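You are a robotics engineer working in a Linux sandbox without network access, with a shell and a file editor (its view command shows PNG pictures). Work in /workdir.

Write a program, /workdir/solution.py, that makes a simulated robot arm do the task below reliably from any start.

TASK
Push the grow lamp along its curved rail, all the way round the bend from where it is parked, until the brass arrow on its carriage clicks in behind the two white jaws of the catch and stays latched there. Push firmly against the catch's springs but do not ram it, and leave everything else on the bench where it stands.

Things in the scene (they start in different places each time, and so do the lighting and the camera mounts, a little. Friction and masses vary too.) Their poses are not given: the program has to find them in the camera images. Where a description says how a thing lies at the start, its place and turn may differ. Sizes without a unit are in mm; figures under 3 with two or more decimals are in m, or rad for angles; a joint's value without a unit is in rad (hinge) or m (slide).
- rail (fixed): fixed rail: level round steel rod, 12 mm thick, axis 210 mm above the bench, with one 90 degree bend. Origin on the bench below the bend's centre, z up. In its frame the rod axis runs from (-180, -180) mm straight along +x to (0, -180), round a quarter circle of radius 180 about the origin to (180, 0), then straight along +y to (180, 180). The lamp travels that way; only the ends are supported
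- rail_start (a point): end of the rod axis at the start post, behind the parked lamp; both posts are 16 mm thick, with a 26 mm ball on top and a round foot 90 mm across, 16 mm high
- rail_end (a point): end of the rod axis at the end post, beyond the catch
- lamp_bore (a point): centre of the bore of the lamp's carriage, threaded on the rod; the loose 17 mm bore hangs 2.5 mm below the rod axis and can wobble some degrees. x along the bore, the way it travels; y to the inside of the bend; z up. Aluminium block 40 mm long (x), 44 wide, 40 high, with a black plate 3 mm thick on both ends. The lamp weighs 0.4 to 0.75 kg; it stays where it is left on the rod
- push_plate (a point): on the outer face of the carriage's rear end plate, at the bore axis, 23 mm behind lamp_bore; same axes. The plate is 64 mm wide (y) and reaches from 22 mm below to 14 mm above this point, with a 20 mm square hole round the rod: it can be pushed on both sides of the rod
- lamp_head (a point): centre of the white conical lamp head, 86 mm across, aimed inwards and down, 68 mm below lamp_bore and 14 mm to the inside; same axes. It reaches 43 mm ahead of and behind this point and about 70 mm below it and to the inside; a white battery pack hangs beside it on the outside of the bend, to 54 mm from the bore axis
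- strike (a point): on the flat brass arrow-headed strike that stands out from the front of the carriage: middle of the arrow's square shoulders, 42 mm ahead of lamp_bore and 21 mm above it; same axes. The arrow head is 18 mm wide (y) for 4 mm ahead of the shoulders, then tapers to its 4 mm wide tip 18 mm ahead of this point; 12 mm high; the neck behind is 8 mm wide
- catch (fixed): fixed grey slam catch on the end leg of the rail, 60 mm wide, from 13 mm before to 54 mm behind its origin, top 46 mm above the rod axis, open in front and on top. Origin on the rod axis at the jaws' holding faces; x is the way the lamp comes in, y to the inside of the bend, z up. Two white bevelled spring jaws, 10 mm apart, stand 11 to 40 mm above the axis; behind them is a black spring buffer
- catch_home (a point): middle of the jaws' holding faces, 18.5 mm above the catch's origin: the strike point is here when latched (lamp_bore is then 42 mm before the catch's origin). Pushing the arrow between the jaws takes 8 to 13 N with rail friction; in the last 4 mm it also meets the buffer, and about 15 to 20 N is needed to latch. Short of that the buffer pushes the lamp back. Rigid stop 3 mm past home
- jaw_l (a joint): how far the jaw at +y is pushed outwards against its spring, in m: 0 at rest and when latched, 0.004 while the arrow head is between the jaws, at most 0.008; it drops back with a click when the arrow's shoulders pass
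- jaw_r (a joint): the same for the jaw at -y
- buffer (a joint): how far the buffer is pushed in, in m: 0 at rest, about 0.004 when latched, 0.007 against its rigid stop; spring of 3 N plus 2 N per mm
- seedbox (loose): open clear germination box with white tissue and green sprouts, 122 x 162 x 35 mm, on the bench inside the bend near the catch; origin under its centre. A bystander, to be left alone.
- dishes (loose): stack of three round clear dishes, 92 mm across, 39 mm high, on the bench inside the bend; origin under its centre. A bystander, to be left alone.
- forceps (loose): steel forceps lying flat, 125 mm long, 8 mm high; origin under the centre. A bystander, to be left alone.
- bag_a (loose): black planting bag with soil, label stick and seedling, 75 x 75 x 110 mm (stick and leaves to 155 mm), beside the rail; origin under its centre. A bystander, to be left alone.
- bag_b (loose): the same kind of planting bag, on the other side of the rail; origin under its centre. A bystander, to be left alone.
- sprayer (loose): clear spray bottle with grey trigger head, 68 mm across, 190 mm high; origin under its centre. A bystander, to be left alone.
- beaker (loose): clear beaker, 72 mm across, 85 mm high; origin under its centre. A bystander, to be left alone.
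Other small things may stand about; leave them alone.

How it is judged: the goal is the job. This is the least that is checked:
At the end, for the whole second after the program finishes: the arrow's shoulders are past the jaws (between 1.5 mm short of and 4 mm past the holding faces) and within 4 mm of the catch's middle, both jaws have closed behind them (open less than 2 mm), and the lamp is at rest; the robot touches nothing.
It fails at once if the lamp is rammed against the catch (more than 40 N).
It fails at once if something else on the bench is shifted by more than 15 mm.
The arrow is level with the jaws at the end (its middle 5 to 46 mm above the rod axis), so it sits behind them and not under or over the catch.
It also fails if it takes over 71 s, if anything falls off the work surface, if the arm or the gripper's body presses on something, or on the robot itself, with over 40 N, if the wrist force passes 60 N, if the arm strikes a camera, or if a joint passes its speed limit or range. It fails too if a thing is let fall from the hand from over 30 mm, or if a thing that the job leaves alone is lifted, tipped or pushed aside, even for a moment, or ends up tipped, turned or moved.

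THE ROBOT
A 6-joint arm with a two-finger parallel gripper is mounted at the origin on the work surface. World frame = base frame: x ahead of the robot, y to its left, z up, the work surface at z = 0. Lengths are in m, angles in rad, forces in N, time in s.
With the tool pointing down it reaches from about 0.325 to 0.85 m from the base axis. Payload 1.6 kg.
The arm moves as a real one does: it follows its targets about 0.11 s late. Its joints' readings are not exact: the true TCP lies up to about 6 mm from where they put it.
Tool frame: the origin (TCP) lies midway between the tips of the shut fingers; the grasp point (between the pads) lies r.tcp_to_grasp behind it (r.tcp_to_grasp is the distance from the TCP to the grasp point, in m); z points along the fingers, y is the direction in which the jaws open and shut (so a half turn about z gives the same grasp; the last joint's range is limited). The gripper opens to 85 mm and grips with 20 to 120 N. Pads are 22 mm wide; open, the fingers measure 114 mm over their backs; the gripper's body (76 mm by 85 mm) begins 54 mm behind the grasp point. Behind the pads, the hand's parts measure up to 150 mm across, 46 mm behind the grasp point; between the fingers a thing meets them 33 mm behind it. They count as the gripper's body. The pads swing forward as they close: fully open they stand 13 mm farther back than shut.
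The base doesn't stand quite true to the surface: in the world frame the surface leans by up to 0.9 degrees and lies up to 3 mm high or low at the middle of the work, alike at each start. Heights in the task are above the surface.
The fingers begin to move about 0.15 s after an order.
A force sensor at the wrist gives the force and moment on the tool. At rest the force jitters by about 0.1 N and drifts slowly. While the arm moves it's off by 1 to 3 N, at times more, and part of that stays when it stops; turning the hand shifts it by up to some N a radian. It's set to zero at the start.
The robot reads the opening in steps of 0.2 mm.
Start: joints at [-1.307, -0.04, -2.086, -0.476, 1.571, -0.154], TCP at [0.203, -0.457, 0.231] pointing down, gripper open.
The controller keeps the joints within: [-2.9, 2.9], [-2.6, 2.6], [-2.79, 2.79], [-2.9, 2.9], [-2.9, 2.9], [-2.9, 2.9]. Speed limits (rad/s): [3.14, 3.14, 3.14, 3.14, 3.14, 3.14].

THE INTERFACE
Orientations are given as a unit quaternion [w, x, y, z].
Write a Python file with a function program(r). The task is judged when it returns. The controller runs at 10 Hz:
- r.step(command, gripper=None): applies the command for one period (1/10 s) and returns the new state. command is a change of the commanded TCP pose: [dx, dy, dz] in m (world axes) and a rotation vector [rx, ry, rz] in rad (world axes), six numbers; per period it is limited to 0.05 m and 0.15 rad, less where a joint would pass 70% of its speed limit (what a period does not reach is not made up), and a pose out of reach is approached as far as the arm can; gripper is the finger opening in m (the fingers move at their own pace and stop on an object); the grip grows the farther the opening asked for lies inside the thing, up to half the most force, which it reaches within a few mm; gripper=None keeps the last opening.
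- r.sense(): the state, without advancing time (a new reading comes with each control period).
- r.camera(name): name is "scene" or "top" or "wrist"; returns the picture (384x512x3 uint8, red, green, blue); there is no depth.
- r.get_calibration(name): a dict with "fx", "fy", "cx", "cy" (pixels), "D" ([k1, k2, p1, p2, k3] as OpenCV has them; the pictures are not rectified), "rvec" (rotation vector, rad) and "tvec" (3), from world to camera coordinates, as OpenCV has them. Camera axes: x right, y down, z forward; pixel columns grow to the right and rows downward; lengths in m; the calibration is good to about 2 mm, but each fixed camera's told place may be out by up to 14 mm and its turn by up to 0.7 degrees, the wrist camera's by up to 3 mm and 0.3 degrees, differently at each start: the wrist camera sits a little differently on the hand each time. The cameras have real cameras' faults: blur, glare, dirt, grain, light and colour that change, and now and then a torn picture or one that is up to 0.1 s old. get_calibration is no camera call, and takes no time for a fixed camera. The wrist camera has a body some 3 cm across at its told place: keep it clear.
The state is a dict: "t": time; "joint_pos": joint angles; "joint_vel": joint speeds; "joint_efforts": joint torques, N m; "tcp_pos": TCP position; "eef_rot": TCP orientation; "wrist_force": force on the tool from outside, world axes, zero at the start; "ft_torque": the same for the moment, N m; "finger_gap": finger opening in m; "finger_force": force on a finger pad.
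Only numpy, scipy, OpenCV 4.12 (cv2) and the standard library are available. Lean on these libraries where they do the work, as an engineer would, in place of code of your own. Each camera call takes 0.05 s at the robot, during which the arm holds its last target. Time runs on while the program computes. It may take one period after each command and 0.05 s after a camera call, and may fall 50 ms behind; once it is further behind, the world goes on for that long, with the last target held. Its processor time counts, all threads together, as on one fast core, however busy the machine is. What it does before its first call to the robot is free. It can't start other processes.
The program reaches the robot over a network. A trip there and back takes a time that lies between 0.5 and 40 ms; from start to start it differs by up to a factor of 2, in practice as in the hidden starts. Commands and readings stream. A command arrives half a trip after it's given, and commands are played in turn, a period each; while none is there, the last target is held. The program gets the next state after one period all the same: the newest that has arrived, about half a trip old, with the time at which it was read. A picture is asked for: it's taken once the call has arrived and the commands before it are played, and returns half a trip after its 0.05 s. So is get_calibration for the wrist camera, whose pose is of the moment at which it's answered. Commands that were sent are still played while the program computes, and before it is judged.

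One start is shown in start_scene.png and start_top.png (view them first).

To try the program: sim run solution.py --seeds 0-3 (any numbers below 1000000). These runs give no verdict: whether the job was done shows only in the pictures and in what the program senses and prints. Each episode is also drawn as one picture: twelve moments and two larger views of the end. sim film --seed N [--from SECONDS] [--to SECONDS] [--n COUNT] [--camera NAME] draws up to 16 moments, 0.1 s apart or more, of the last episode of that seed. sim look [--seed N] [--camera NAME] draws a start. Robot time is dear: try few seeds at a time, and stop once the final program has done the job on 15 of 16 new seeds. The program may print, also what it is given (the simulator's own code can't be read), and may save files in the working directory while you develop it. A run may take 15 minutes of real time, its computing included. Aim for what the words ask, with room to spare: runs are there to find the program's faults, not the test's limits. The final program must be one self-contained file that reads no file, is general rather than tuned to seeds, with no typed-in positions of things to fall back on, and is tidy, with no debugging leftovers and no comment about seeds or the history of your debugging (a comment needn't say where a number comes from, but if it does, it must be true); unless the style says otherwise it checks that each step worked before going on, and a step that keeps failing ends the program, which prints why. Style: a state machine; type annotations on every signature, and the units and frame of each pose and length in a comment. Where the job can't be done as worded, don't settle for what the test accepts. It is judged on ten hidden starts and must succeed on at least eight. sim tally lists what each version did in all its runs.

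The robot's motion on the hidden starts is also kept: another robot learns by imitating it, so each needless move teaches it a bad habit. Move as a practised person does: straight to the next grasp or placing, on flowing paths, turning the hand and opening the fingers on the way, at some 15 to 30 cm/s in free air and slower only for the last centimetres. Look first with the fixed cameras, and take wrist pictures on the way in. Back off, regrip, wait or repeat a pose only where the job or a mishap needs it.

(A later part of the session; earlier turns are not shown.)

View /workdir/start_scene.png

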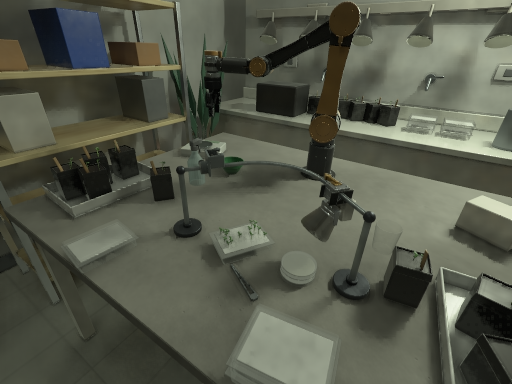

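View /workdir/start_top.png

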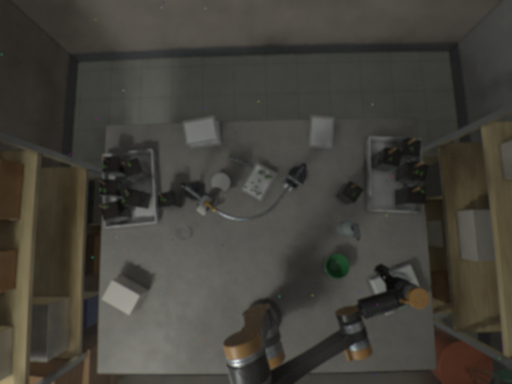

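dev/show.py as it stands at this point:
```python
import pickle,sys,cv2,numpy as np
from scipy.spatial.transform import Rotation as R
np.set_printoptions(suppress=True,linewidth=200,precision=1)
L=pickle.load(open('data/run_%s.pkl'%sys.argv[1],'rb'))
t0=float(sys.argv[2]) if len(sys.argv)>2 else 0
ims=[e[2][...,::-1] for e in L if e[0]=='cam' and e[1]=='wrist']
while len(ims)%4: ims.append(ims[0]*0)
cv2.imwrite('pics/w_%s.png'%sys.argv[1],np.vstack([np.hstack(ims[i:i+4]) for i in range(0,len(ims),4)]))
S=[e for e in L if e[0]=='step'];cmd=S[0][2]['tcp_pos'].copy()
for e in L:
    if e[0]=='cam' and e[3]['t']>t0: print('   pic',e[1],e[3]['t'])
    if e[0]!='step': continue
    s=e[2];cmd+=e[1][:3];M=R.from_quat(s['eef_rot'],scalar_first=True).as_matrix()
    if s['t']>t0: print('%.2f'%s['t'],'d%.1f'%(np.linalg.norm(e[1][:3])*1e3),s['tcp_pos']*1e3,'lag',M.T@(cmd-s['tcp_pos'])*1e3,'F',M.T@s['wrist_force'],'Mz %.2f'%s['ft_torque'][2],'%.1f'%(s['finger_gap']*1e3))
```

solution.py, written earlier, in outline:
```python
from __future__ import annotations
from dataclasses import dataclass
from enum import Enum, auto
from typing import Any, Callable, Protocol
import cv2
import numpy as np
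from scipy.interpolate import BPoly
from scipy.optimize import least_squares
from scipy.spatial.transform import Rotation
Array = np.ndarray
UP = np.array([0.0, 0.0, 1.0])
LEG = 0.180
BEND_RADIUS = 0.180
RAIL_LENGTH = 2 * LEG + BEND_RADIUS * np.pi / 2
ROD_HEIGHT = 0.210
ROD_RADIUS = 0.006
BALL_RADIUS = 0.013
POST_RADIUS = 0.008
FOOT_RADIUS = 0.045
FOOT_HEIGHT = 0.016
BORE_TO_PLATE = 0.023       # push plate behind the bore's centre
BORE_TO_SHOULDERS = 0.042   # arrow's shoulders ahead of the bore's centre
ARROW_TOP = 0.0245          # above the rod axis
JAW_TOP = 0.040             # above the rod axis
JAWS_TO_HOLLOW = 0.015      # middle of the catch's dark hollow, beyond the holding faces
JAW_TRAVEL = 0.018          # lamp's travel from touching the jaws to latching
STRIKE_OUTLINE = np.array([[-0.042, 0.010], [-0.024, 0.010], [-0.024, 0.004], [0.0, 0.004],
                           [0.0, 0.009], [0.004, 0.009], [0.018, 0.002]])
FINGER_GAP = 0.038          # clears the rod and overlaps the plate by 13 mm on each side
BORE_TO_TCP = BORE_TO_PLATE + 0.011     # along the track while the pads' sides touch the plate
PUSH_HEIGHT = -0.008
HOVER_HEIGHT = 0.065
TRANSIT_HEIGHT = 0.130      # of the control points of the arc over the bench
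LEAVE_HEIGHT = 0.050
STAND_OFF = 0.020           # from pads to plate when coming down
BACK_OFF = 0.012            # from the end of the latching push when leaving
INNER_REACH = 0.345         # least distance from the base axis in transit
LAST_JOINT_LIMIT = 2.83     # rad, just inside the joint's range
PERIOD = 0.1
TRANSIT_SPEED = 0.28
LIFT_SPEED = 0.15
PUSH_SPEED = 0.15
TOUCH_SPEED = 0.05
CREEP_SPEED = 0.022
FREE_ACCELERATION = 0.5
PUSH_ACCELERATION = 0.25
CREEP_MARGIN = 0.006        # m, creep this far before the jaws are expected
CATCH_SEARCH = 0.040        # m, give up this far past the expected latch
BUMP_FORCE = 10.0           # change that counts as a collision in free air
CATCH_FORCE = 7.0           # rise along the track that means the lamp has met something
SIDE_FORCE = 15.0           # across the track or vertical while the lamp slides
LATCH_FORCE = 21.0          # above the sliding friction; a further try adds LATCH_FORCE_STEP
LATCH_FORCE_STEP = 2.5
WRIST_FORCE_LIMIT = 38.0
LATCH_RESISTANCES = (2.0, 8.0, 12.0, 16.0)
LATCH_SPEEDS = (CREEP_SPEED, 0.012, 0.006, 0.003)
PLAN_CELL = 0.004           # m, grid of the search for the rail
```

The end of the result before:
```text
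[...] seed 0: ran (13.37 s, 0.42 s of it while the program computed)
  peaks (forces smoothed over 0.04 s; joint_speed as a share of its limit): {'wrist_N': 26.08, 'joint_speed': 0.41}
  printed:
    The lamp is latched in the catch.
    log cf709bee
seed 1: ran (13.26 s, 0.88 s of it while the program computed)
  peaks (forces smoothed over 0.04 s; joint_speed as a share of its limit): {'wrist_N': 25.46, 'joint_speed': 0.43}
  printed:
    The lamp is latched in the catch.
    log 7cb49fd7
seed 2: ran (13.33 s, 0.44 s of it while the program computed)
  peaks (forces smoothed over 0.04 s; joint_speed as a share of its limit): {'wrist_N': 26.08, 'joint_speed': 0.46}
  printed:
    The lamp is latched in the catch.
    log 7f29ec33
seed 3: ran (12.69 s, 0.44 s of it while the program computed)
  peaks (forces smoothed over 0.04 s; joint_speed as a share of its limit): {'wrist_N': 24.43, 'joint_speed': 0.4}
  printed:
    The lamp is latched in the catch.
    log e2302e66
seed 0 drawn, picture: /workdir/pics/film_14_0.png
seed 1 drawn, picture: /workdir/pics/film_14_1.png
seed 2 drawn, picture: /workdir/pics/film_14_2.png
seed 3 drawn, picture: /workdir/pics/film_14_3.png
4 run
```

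```bash
cd /workdir; python3 dev/show.py 7f29ec33; cat > dev/sum.py <<'E'
import pickle,glob,sys,os
sys.path.insert(0,'/workdir')
import solution as S
from solution import *
np.set_printoptions(suppress=True,linewidth=220,precision=1)
tags=sys.argv[1:]
ims=[]
for tag in tags:
    L=pickle.load(open('data/run_%s.pkl'%tag,'rb'))
    st=[e for e in L if e[0]=='step'];cams=[(e,L[i+1]) for i,e in enumerate(L) if e[0]=='cam']
    class Fake:
        def sense(s): return cams[0][0][3]
        def camera(s,n): s.c=s.q.pop(0); return s.c[0][2]
        def get_calibration(s,n): return s.c[1][2]
    f=Fake();f.q=list(cams);J=LampJob(f);M=[]
    of=S.fit_rail
    def ff(*a): r=of(*a);M.append(r[1]);return r
    S.fit_rail=ff
    J.survey();r0=J.rail.copy();b0=J.bore;m0=max(M);n0=len(M);J.align();S.fit_rail=of
    w=View('wrist',cams[-1][0][2],cams[-1][1][2]);o,sc=find_arrow(w,J.rail,J.home,np.array([.025,.02]));fa,co=find_jaws(w,J.rail,J.home+o[0]+.042,o[1])
    F=np.array([Rotation.from_quat(e[2]['eef_rot'],scalar_first=True).inv().apply(e[2]['wrist_force']) for e in st]);k=(-F[:,0]).argmax()
    P=np.array([e[2]['tcp_pos'] for e in st]);og,ax=track_frame(J.rail,J.home)
    print(tag,r0*[1e3,1e3,1e3,57.3],'m %.2f/%d %.2f'%(m0,n0,M[-1]),'corr',(J.rail-r0)*[1e3,1e3,1e3,57.3],'bore %.0f%+.0f home %.0f'%(b0*1e3,(J.bore-b0)*1e3,J.home*1e3),'end',o*1e3,'%.2f'%sc,'jaws',fa*1e3,'%.2f'%co,'F',F[k],'pre %.1f'%np.linalg.norm(F[:k-35],axis=1).max(),'over %.1f'%((ax[0]@(P[k]-og)+.034-o[0])*1e3),'j6 %.2f'%max(e[2]['joint_pos'][5] for e in st),len(cams))
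    ims.append(np.hstack([cams[2][0][2][:,130:370],cams[-1][0][2][:,130:370]])[...,::-1])
while len(ims)%4: ims.append(ims[0]*0)
cv2.imwrite('pics/a.png',np.vstack([np.hstack(ims[i:i+4]) for i in range(0,len(ims),4)]))
E
python3 dev/sum.py cf709bee 7cb49fd7 7f29ec33 e2302e66
```

View /workdir/pics/a.png

View /workdir/pics/film_14_2.png

```text
   pic top 0.0583
   pic scene 0.125
0.57 d2.4 [ 203.4 -456.2  231.1] lag [-1.  -1.4 -1.6] F [0.1 0.  0.2] Mz 0.00 85.4
0.67 d7.1 [ 203.4 -455.3  232.9] lag [-3.3 -5.6 -4.5] F [-0.2 -0.4  0.7] Mz 0.01 82.0
0.77 d11.9 [ 205.1 -451.4  237. ] lag [ -6.1 -10.4  -7.2] F [1.3 0.7 1. ] Mz -0.00 68.6
0.87 d16.6 [ 210.2 -443.8  243.7] lag [ -9.7 -14.3  -8.7] F [1.5 0.2 0.3] Mz 0.01 54.1
0.97 d21.4 [ 217.9 -432.9  252.9] lag [-14.7 -18.5  -8.3] F [ 0.5  1.1 -1.9] Mz 0.00 39.1
1.07 d26.0 [ 227.9 -417.3  262. ] lag [-19.5 -22.2  -7.9] F [ 1.6  0.9 -0.9] Mz 0.00 38.0
1.17 d27.3 [ 240.2 -397.6  270.6] lag [-22.7 -23.3  -6.7] F [ 1.1  1.2 -0.4] Mz 0.00 38.0
1.27 d27.3 [ 253.8 -375.7  278.3] lag [-24.6 -22.6  -5.2] F [ 1.   2.3 -0. ] Mz -0.01 38.0
1.37 d27.3 [ 267.8 -353.1  284.8] lag [-26.  -21.3  -3.9] F [1.1 0.9 2.1] Mz 0.00 38.0
1.47 d27.3 [ 282.2 -330.   290.2] lag [-27.  -19.6  -2.9] F [ 0.1 -0.6  1.8] Mz 0.01 38.0
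1.57 d27.3 [ 297.  -306.4  294.8] lag [-27.5 -17.4  -2. ] F [-0.6  1.  -0.1] Mz 0.01 38.0
1.67 d27.3 [ 311.3 -283.1  298.7] lag [-28.3 -15.8  -1.3] F [-0.1  1.5  0.9] Mz 0.00 38.0
1.77 d27.3 [ 325.4 -259.8  301.9] lag [-29.  -14.3  -0.8] F [ 1.6 -0.7  0.8] Mz 0.01 38.0
1.87 d27.3 [ 339.  -236.1  303.5] lag [-29.3 -13.3  -1.6] F [ 1.2 -0.2  0.2] Mz 0.01 38.0
1.97 d27.3 [ 352.9 -212.7  305.2] lag [-29.8 -12.   -1.7] F [-0.5  0.1 -0.3] Mz 0.01 38.0
2.07 d27.3 [ 367.  -189.4  307.7] lag [-30.4 -10.6  -0.7] F [ 1.1 -1.1  1.1] Mz 0.01 38.0
2.17 d27.3 [ 381.1 -166.1  309.7] lag [-31.   -9.    0.1] F [ 0.1  0.9 -0.3] Mz 0.02 38.0
2.27 d27.3 [ 395.  -142.7  310.7] lag [-31.4  -7.8   0.3] F [ 0.5 -1.3  0.4] Mz 0.01 38.0
2.37 d27.3 [ 408.9 -119.3  311.4] lag [-31.8  -6.4   0.5] F [ 0.   1.3 -0.3] Mz 0.01 38.0
2.47 d27.3 [423.1 -96.1 312.1] lag [-32.2  -4.7   0.9] F [1.3 0.2 0.7] Mz 0.01 38.0
2.57 d27.3 [437.2 -72.8 312.4] lag [-32.5  -3.    1.3] F [ 1.1  0.  -1.1] Mz 0.01 38.0
2.67 d27.3 [451.4 -49.6 312.4] lag [-32.6  -1.2   1.8] F [1.3 1.5 1. ] Mz 0.01 38.0
2.77 d27.3 [465.6 -26.3 312.1] lag [-32.7   0.5   2.2] F [-0.6  1.1  1.9] Mz 0.01 38.0
2.87 d27.3 [479.8  -3.  311.5] lag [-32.7   2.2   2.7] F [ 0.8  1.2 -0.2] Mz 0.01 38.0
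2.97 d27.3 [494.   20.2 310.6] lag [-32.5   4.    3.2] F [ 1.2 -0.9 -1.2] Mz 0.01 38.0
3.07 d27.3 [508.2  43.4 309.2] lag [-32.3   5.7   3.8] F [1.  0.7 0. ] Mz 0.01 38.0
3.17 d27.3 [522.3  66.7 307.5] lag [-31.9   7.4   4.5] F [ 0.3 -0.6 -0.2] Mz 0.01 38.0
3.27 d27.3 [536.5  89.9 305.2] lag [-31.4   9.1   5.4] F [ 1.5 -0.2  0.5] Mz 0.01 38.0
3.37 d26.0 [550.5 112.9 302.2] lag [-29.8  10.3   6.3] F [ 1.7 -0.7 -0.5] Mz 0.01 38.0
3.47 d21.4 [563.7 134.7 298.6] lag [-25.1   9.9   6.8] F [ 1.7  1.2 -0.6] Mz 0.02 38.0
3.57 d16.6 [574.9 153.2 294.4] lag [-19.7   8.2   7.2] F [-0.1  0.9 -0.4] Mz 0.02 38.0
3.67 d11.9 [583.5 167.7 289.8] lag [-14.1   5.9   7.5] F [ 1.3 -1.2 -0.8] Mz 0.01 38.0
3.77 d7.0 [589.5 177.7 284.9] lag [-8.3  2.9  7.5] F [ 0.7  1.4 -0. ] Mz 0.00 38.0
3.87 d2.4 [592.9 182.9 280. ] lag [-3.3  0.3  4.9] F [ 0.6 -0.1 -0.5] Mz 0.01 38.0
   pic wrist 3.9333
4.14 d3.0 [595.5 184.4 276.3] lag [-0.3  0.2  4.2] F [ 1.2 -0.3 -0.3] Mz 0.01 38.0
4.24 d3.0 [595.8 184.4 274.4] lag [-0.   0.3  5.3] F [ 0.8 -0.2 -0.3] Mz 0.01 38.0
4.34 d5.3 [595.5 184.3 270.5] lag [-0.2  0.2  6.7] F [ 0.  -0.4 -0.4] Mz 0.01 38.0
4.44 d8.4 [595.3 184.2 265. ] lag [-0.1  0.   9.6] F [ 0.5 -0.  -0.4] Mz 0.00 38.0
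4.54 d11.0 [595.  184.1 256.9] lag [-0.  -0.2 12.4] F [ 1.4 -0.1 -0.8] Mz 0.01 38.0
4.64 d12.3 [594.6 183.9 246.2] lag [-0.2 -0.3 14.1] F [ 0.6 -0.7 -1.1] Mz 0.01 38.0
4.74 d10.2 [594.2 183.6 234.4] lag [-0.6 -0.3 12.4] F [ 0.4 -0.6 -0.4] Mz 0.00 38.0
4.84 d7.8 [594.  183.5 223.9] lag [-0.7 -0.2  9.7] F [-0.2  0.8  0.3] Mz 0.01 38.0
4.94 d5.5 [593.9 183.2 215.8] lag [-0.5 -0.   7.1] F [ 0.7 -0.5  0.3] Mz 0.01 38.0
5.04 d4.9 [593.7 182.9 209.9] lag [0.2 0.2 6. ] F [1.6 0.3 0.4] Mz 0.01 38.0
5.14 d4.7 [592.5 182.1 205.1] lag [3.  0.4 3.4] F [ 1.4 -0.4 -0.1] Mz 0.02 38.0
5.24 d4.9 [589.2 180.5 200.8] lag [ 4.2  0.4 -0.8] F [0.5 0.1 1. ] Mz 0.02 38.0
5.34 d5.0 [585.2 178.4 200.4] lag [ 4.7  0.5 -1.2] F [0.8 0.  0.1] Mz 0.01 38.0
5.44 d5.0 [581.  176.2 200.9] lag [ 4.9  0.5 -0.6] F [ 0.8  0.5 -0.2] Mz 0.01 38.0
5.54 d5.6 [576.5 174.  201.4] lag [ 5.5  0.5 -0.2] F [ 1.5  0.3 -0.4] Mz 0.01 38.0
5.64 d8.0 [571.4 171.5 201.7] lag [7.8 0.5 0.2] F [-1.8  1.   0.3] Mz -0.03 38.0
5.74 d10.4 [564.4 168.  201.6] lag [10.4  0.5  0.1] F [-1.3 -0.7 -0. ] Mz 0.01 38.0
5.84 d12.9 [555.4 163.5 201.7] lag [13.2  0.4  0.1] F [-0.7  0.2  0.2] Mz 0.01 38.0
5.94 d14.7 [544.3 157.9 201.7] lag [15.5  0.4  0.1] F [-0.2 -0.4  1.4] Mz 0.00 38.0
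6.04 d14.9 [531.6 151.6 201.7] lag [16.2  0.6  0.2] F [-0.4  1.5  0.1] Mz 0.00 38.0
6.14 d14.9 [518.6 145.2 202. ] lag [16.5  1.1  0.5] F [-0.5  1.5  0.1] Mz -0.05 38.0
6.24 d14.9 [505.4 138.6 202.2] lag [16.5  2.2  0.7] F [ 0.1  0.9 -0.2] Mz -0.04 38.0
6.34 d14.8 [492.1 131.9 202.2] lag [16.4  2.6  0.6] F [-1.7  3.1  0.2] Mz -0.04 38.0
6.44 d14.8 [479.2 124.5 202.1] lag [16.3  2.7  0.6] F [-1.7  1.3 -0.3] Mz -0.02 38.0
6.54 d14.8 [467.1 116.1 202.3] lag [16.4  2.8  0.7] F [-1.7 -0.5  0.7] Mz -0.04 38.0
6.64 d14.8 [455.9 106.8 202.6] lag [16.6  2.9  1. ] F [-0.1  2.5  1.1] Mz -0.06 38.0
6.74 d14.8 [445.1  96.6 202.5] lag [16.6  2.8  0.9] F [-2.4  0.2  0.9] Mz -0.05 38.0
6.84 d14.8 [435.2  85.4 202.4] lag [16.5  2.8  0.8] F [-2.1  0.3 -0.4] Mz -0.04 38.0
6.94 d14.8 [426.3  73.6 202.4] lag [16.5  2.7  0.8] F [-2.   0.9 -0.6] Mz -0.04 38.0
7.04 d14.8 [418.4  61.  202.3] lag [16.5  2.6  0.8] F [-2.4  1.6  0.8] Mz -0.04 38.0
7.14 d14.8 [411.6  47.8 202.3] lag [16.5  2.6  0.7] F [-2.2 -0.8 -0.7] Mz -0.05 38.0
7.24 d14.8 [405.9  34.2 202.2] lag [16.5  2.5  0.7] F [-0.7  1.1 -0.8] Mz -0.05 38.0
7.34 d14.8 [401.3  20.  202.2] lag [16.5  2.5  0.6] F [-1.5  3.3  0.5] Mz -0.05 38.0
7.44 d14.8 [397.9   5.6 202.1] lag [16.5  2.4  0.6] F [-0.2  1.7  0.1] Mz -0.05 38.0
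7.54 d14.8 [395.7  -9.  202.1] lag [16.6  2.3  0.6] F [-1.8  2.   0.3] Mz -0.05 38.0
7.64 d14.8 [394.6 -23.8 202.1] lag [16.6  2.2  0.5] F [-0.5  0.5  0.1] Mz -0.03 38.0
7.74 d14.8 [393.9 -38.2 201.5] lag [17.3  1.3 -0.1] F [-1.5  0.  -0.9] Mz 0.01 38.0
7.84 d14.8 [395.  -52.7 201.1] lag [17.7  1.  -0.4] F [0.3 2.4 1. ] Mz 0.01 38.0
7.94 d13.2 [397.4 -67.  201.1] lag [16.6  0.7 -0.5] F [-1.2  1.   0.3] Mz 0.01 38.0
8.04 d10.7 [400.7 -79.8 201. ] lag [14.2 -0.  -0.6] F [-2.  -0.3 -0.1] Mz 0.01 38.0
8.14 d8.3 [404.2 -90.4 201.1] lag [11.4 -0.8 -0.5] F [-1.  -0.6 -0.2] Mz 0.01 38.0
8.24 d5.8 [407.9 -98.8 201.4] lag [ 8.2 -1.1 -0.1] F [-1.3 -0.7  0.5] Mz 0.02 38.0
8.34 d3.5 [ 410.7 -104.7  201.5] lag [ 5.  -1.1 -0.1] F [-1.  -0.6  0.1] Mz 0.02 38.0
8.44 d2.2 [ 412.6 -108.5  201.5] lag [ 3.  -1.1 -0.1] F [ 0.2 -0.9  0.7] Mz 0.01 38.0
8.54 d2.2 [ 413.9 -110.9  201.4] lag [ 2.5 -1.1 -0.1] F [-0.9 -0.3  0.9] Mz -0.00 38.0
8.64 d2.2 [ 415.  -112.9  201.5] lag [ 2.4 -1.  -0.1] F [-0.3 -0.1  0.9] Mz 0.03 38.0
8.74 d2.2 [ 416.1 -114.7  201.5] lag [ 2.5 -0.8 -0. ] F [-4.1 -2.2  0.6] Mz 0.13 38.0
8.84 d2.0 [ 417.  -116.4  201.4] lag [ 2.6 -0.7 -0.2] F [-5.8 -0.3 -1.3] Mz 0.04 38.0
8.94 d1.7 [ 417.9 -118.1  201.4] lag [ 2.4 -0.7 -0.2] F [-6.9 -0.5 -0.8] Mz 0.03 38.0
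9.04 d1.6 [ 418.7 -119.6  201.3] lag [ 2.3 -0.6 -0.2] F [-7.5 -0.1 -1.5] Mz 0.01 38.0
9.14 d1.5 [ 419.4 -120.9  201.2] lag [ 2.3 -0.6 -0.3] F [-7.8 -0.  -1.5] Mz 0.01 38.0
9.24 d1.4 [ 420.1 -122.   201.2] lag [ 2.4 -0.4 -0.3] F [-9.3 -0.6 -1.3] Mz 0.00 38.0
9.34 d1.2 [ 420.8 -124.   201.5] lag [ 1.5 -0.8 -0.1] F [-2.5 -0.8  0.8] Mz 0.04 38.0
9.44 d1.2 [ 421.4 -125.3  201.5] lag [ 1.2 -0.9 -0.1] F [-2.2 -0.8  1.2] Mz 0.04 38.0
9.54 d1.2 [ 421.8 -126.4  201.4] lag [ 1.2 -0.9 -0.2] F [-4.4 -0.1  1.1] Mz 0.06 38.0
9.64 d1.2 [ 422.3 -127.2  201.4] lag [ 1.5 -0.8 -0.2] F [-7.1 -0.2 -1.3] Mz 0.00 38.0
9.74 d1.2 [ 422.8 -128.   201.3] lag [ 1.7 -0.7 -0.2] F [-9.2 -0.4 -1.5] Mz 0.00 38.0
9.84 d1.2 [ 423.4 -128.7  201.3] lag [ 2.  -0.6 -0.3] F [-11.6   0.7  -3. ] Mz -0.05 38.0
9.94 d0.8 [ 423.9 -129.6  201.3] lag [ 1.8 -0.5 -0.3] F [-10.    1.3  -1.9] Mz -0.08 38.0
10.04 d0.8 [ 424.3 -130.3  201.2] lag [ 1.8 -0.4 -0.3] F [-14.1   1.5  -4.5] Mz -0.13 38.0
10.14 d0.5 [ 424.6 -130.8  201.3] lag [ 1.7 -0.4 -0.3] F [-15.1   1.9  -4.7] Mz -0.16 38.0
10.24 d0.5 [ 424.9 -131.2  201.2] lag [ 1.7 -0.3 -0.3] F [-15.9   2.6  -5.8] Mz -0.21 38.0
10.34 d0.4 [ 425.1 -131.5  201.2] lag [ 1.7 -0.3 -0.4] F [-17.    2.8  -6.4] Mz -0.23 38.0
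10.44 d0.3 [ 425.3 -131.8  201.2] lag [ 1.7 -0.2 -0.3] F [-17.5   2.8  -6.7] Mz -0.26 38.0
10.54 d0.3 [ 425.4 -132.   201.2] lag [ 1.7 -0.2 -0.4] F [-18.2   3.2  -6.7] Mz -0.27 38.0
10.64 d0.3 [ 425.6 -132.2  201.2] lag [ 1.8 -0.2 -0.4] F [-18.8   3.3  -7.3] Mz -0.28 38.0
10.74 d0.3 [ 425.7 -132.4  201.1] lag [ 1.9 -0.1 -0.4] F [-19.6   3.2  -7.3] Mz -0.29 38.0
10.84 d0.3 [ 425.8 -132.6  201.1] lag [ 2.  -0.1 -0.5] F [-19.4   3.5  -7.4] Mz -0.30 38.0
10.94 d0.3 [ 425.9 -132.8  201.1] lag [ 2.  -0.1 -0.5] F [-20.1   3.7  -8. ] Mz -0.31 38.0
11.04 d0.3 [ 426. -133.  201.] lag [ 2.1 -0.1 -0.5] F [-20.7   3.7  -8.3] Mz -0.31 38.0
11.14 d0.3 [ 426.2 -133.1  201. ] lag [ 2.2 -0.  -0.5] F [-22.8   4.8  -9.6] Mz -0.36 38.0
11.24 d2.1 [ 426.2 -133.1  201. ] lag [ 0.1 -0.  -0.6] F [-23.2   5.   -9.7] Mz -0.36 38.0
11.34 d6.2 [ 425.8 -132.7  201.3] lag [-5.3 -0.1 -2. ] F [-13.5   2.2   2.8] Mz -0.20 38.0
11.44 d10.4 [ 423.3 -129.4  202.5] lag [ -4.4  -0.9 -10.7] F [-3.5 -0.8  5.5] Mz 0.05 38.0
11.54 d13.7 [ 422.2 -128.6  212.1] lag [ -3.8  -1.5 -14.8] F [0.8 0.3 0.2] Mz 0.00 38.0
11.64 d13.7 [ 422.  -127.5  224.7] lag [ -2.8  -1.2 -15.8] F [0.1 0.3 1. ] Mz 0.01 38.0
11.74 d10.6 [ 422.  -127.3  238.1] lag [ -2.7  -1.1 -13. ] F [-0.5 -0.6 -1. ] Mz 0.00 38.0
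11.84 d6.3 [ 422.  -127.3  249.1] lag [-2.7 -1.1 -8.3] F [ 1.  -0.1 -0.3] Mz -0.00 38.0
11.94 d2.1 [ 421.8 -127.   256. ] lag [-2.3 -1.2 -3.6] F [ 0.8 -0.2 -0.9] Mz 0.00 38.0
   pic wrist 12.0083
cf709bee [ 534.7   39.     2.5 -157.6] m 0.55/1 0.42 corr [-1.   1.6 -0.1  0.2] bore 139-2 home 529 end [-1.5 -3.5] 0.95 jaws [ 0.3 -0.2] 0.56 F [-24.7   4.9  -8.1] pre 3.7 over 6.8 j6 2.83 4
7cb49fd7 [ 575.3   11.3   -0.8 -114.1] m 0.41/8 0.38 corr [ 5.3 -1.6  0.2 -0.1] bore 140+2 home 506 end [-7. -6.] 0.97 jaws [0.3 0.3] 0.70 F [-23.3  -6.4  -7.6] pre 5.0 over 6.9 j6 2.19 4
7f29ec33 [ 575.3  -26.6   -0.2 -153.5] m 0.56/1 0.37 corr [-0.6 -1.  -0.5  0. ] bore 122+0 home 523 end [-6.5 -5.5] 0.96 jaws [1.3 0.8] 0.39 F [-23.2   5.   -9.7] pre 3.7 over 8.5 j6 2.83 4
e2302e66 [ 556.5   42.     0.8 -131.1] m 0.59/1 0.42 corr [-1.5  2.3  0.7 -0.1] bore 150-1 home 509 end [-6.  -4.5] 0.97 jaws [0.3 0.8] 0.65 F [-23.6   1.1  -7.4] pre 3.6 over 5.8 j6 2.59 4
```

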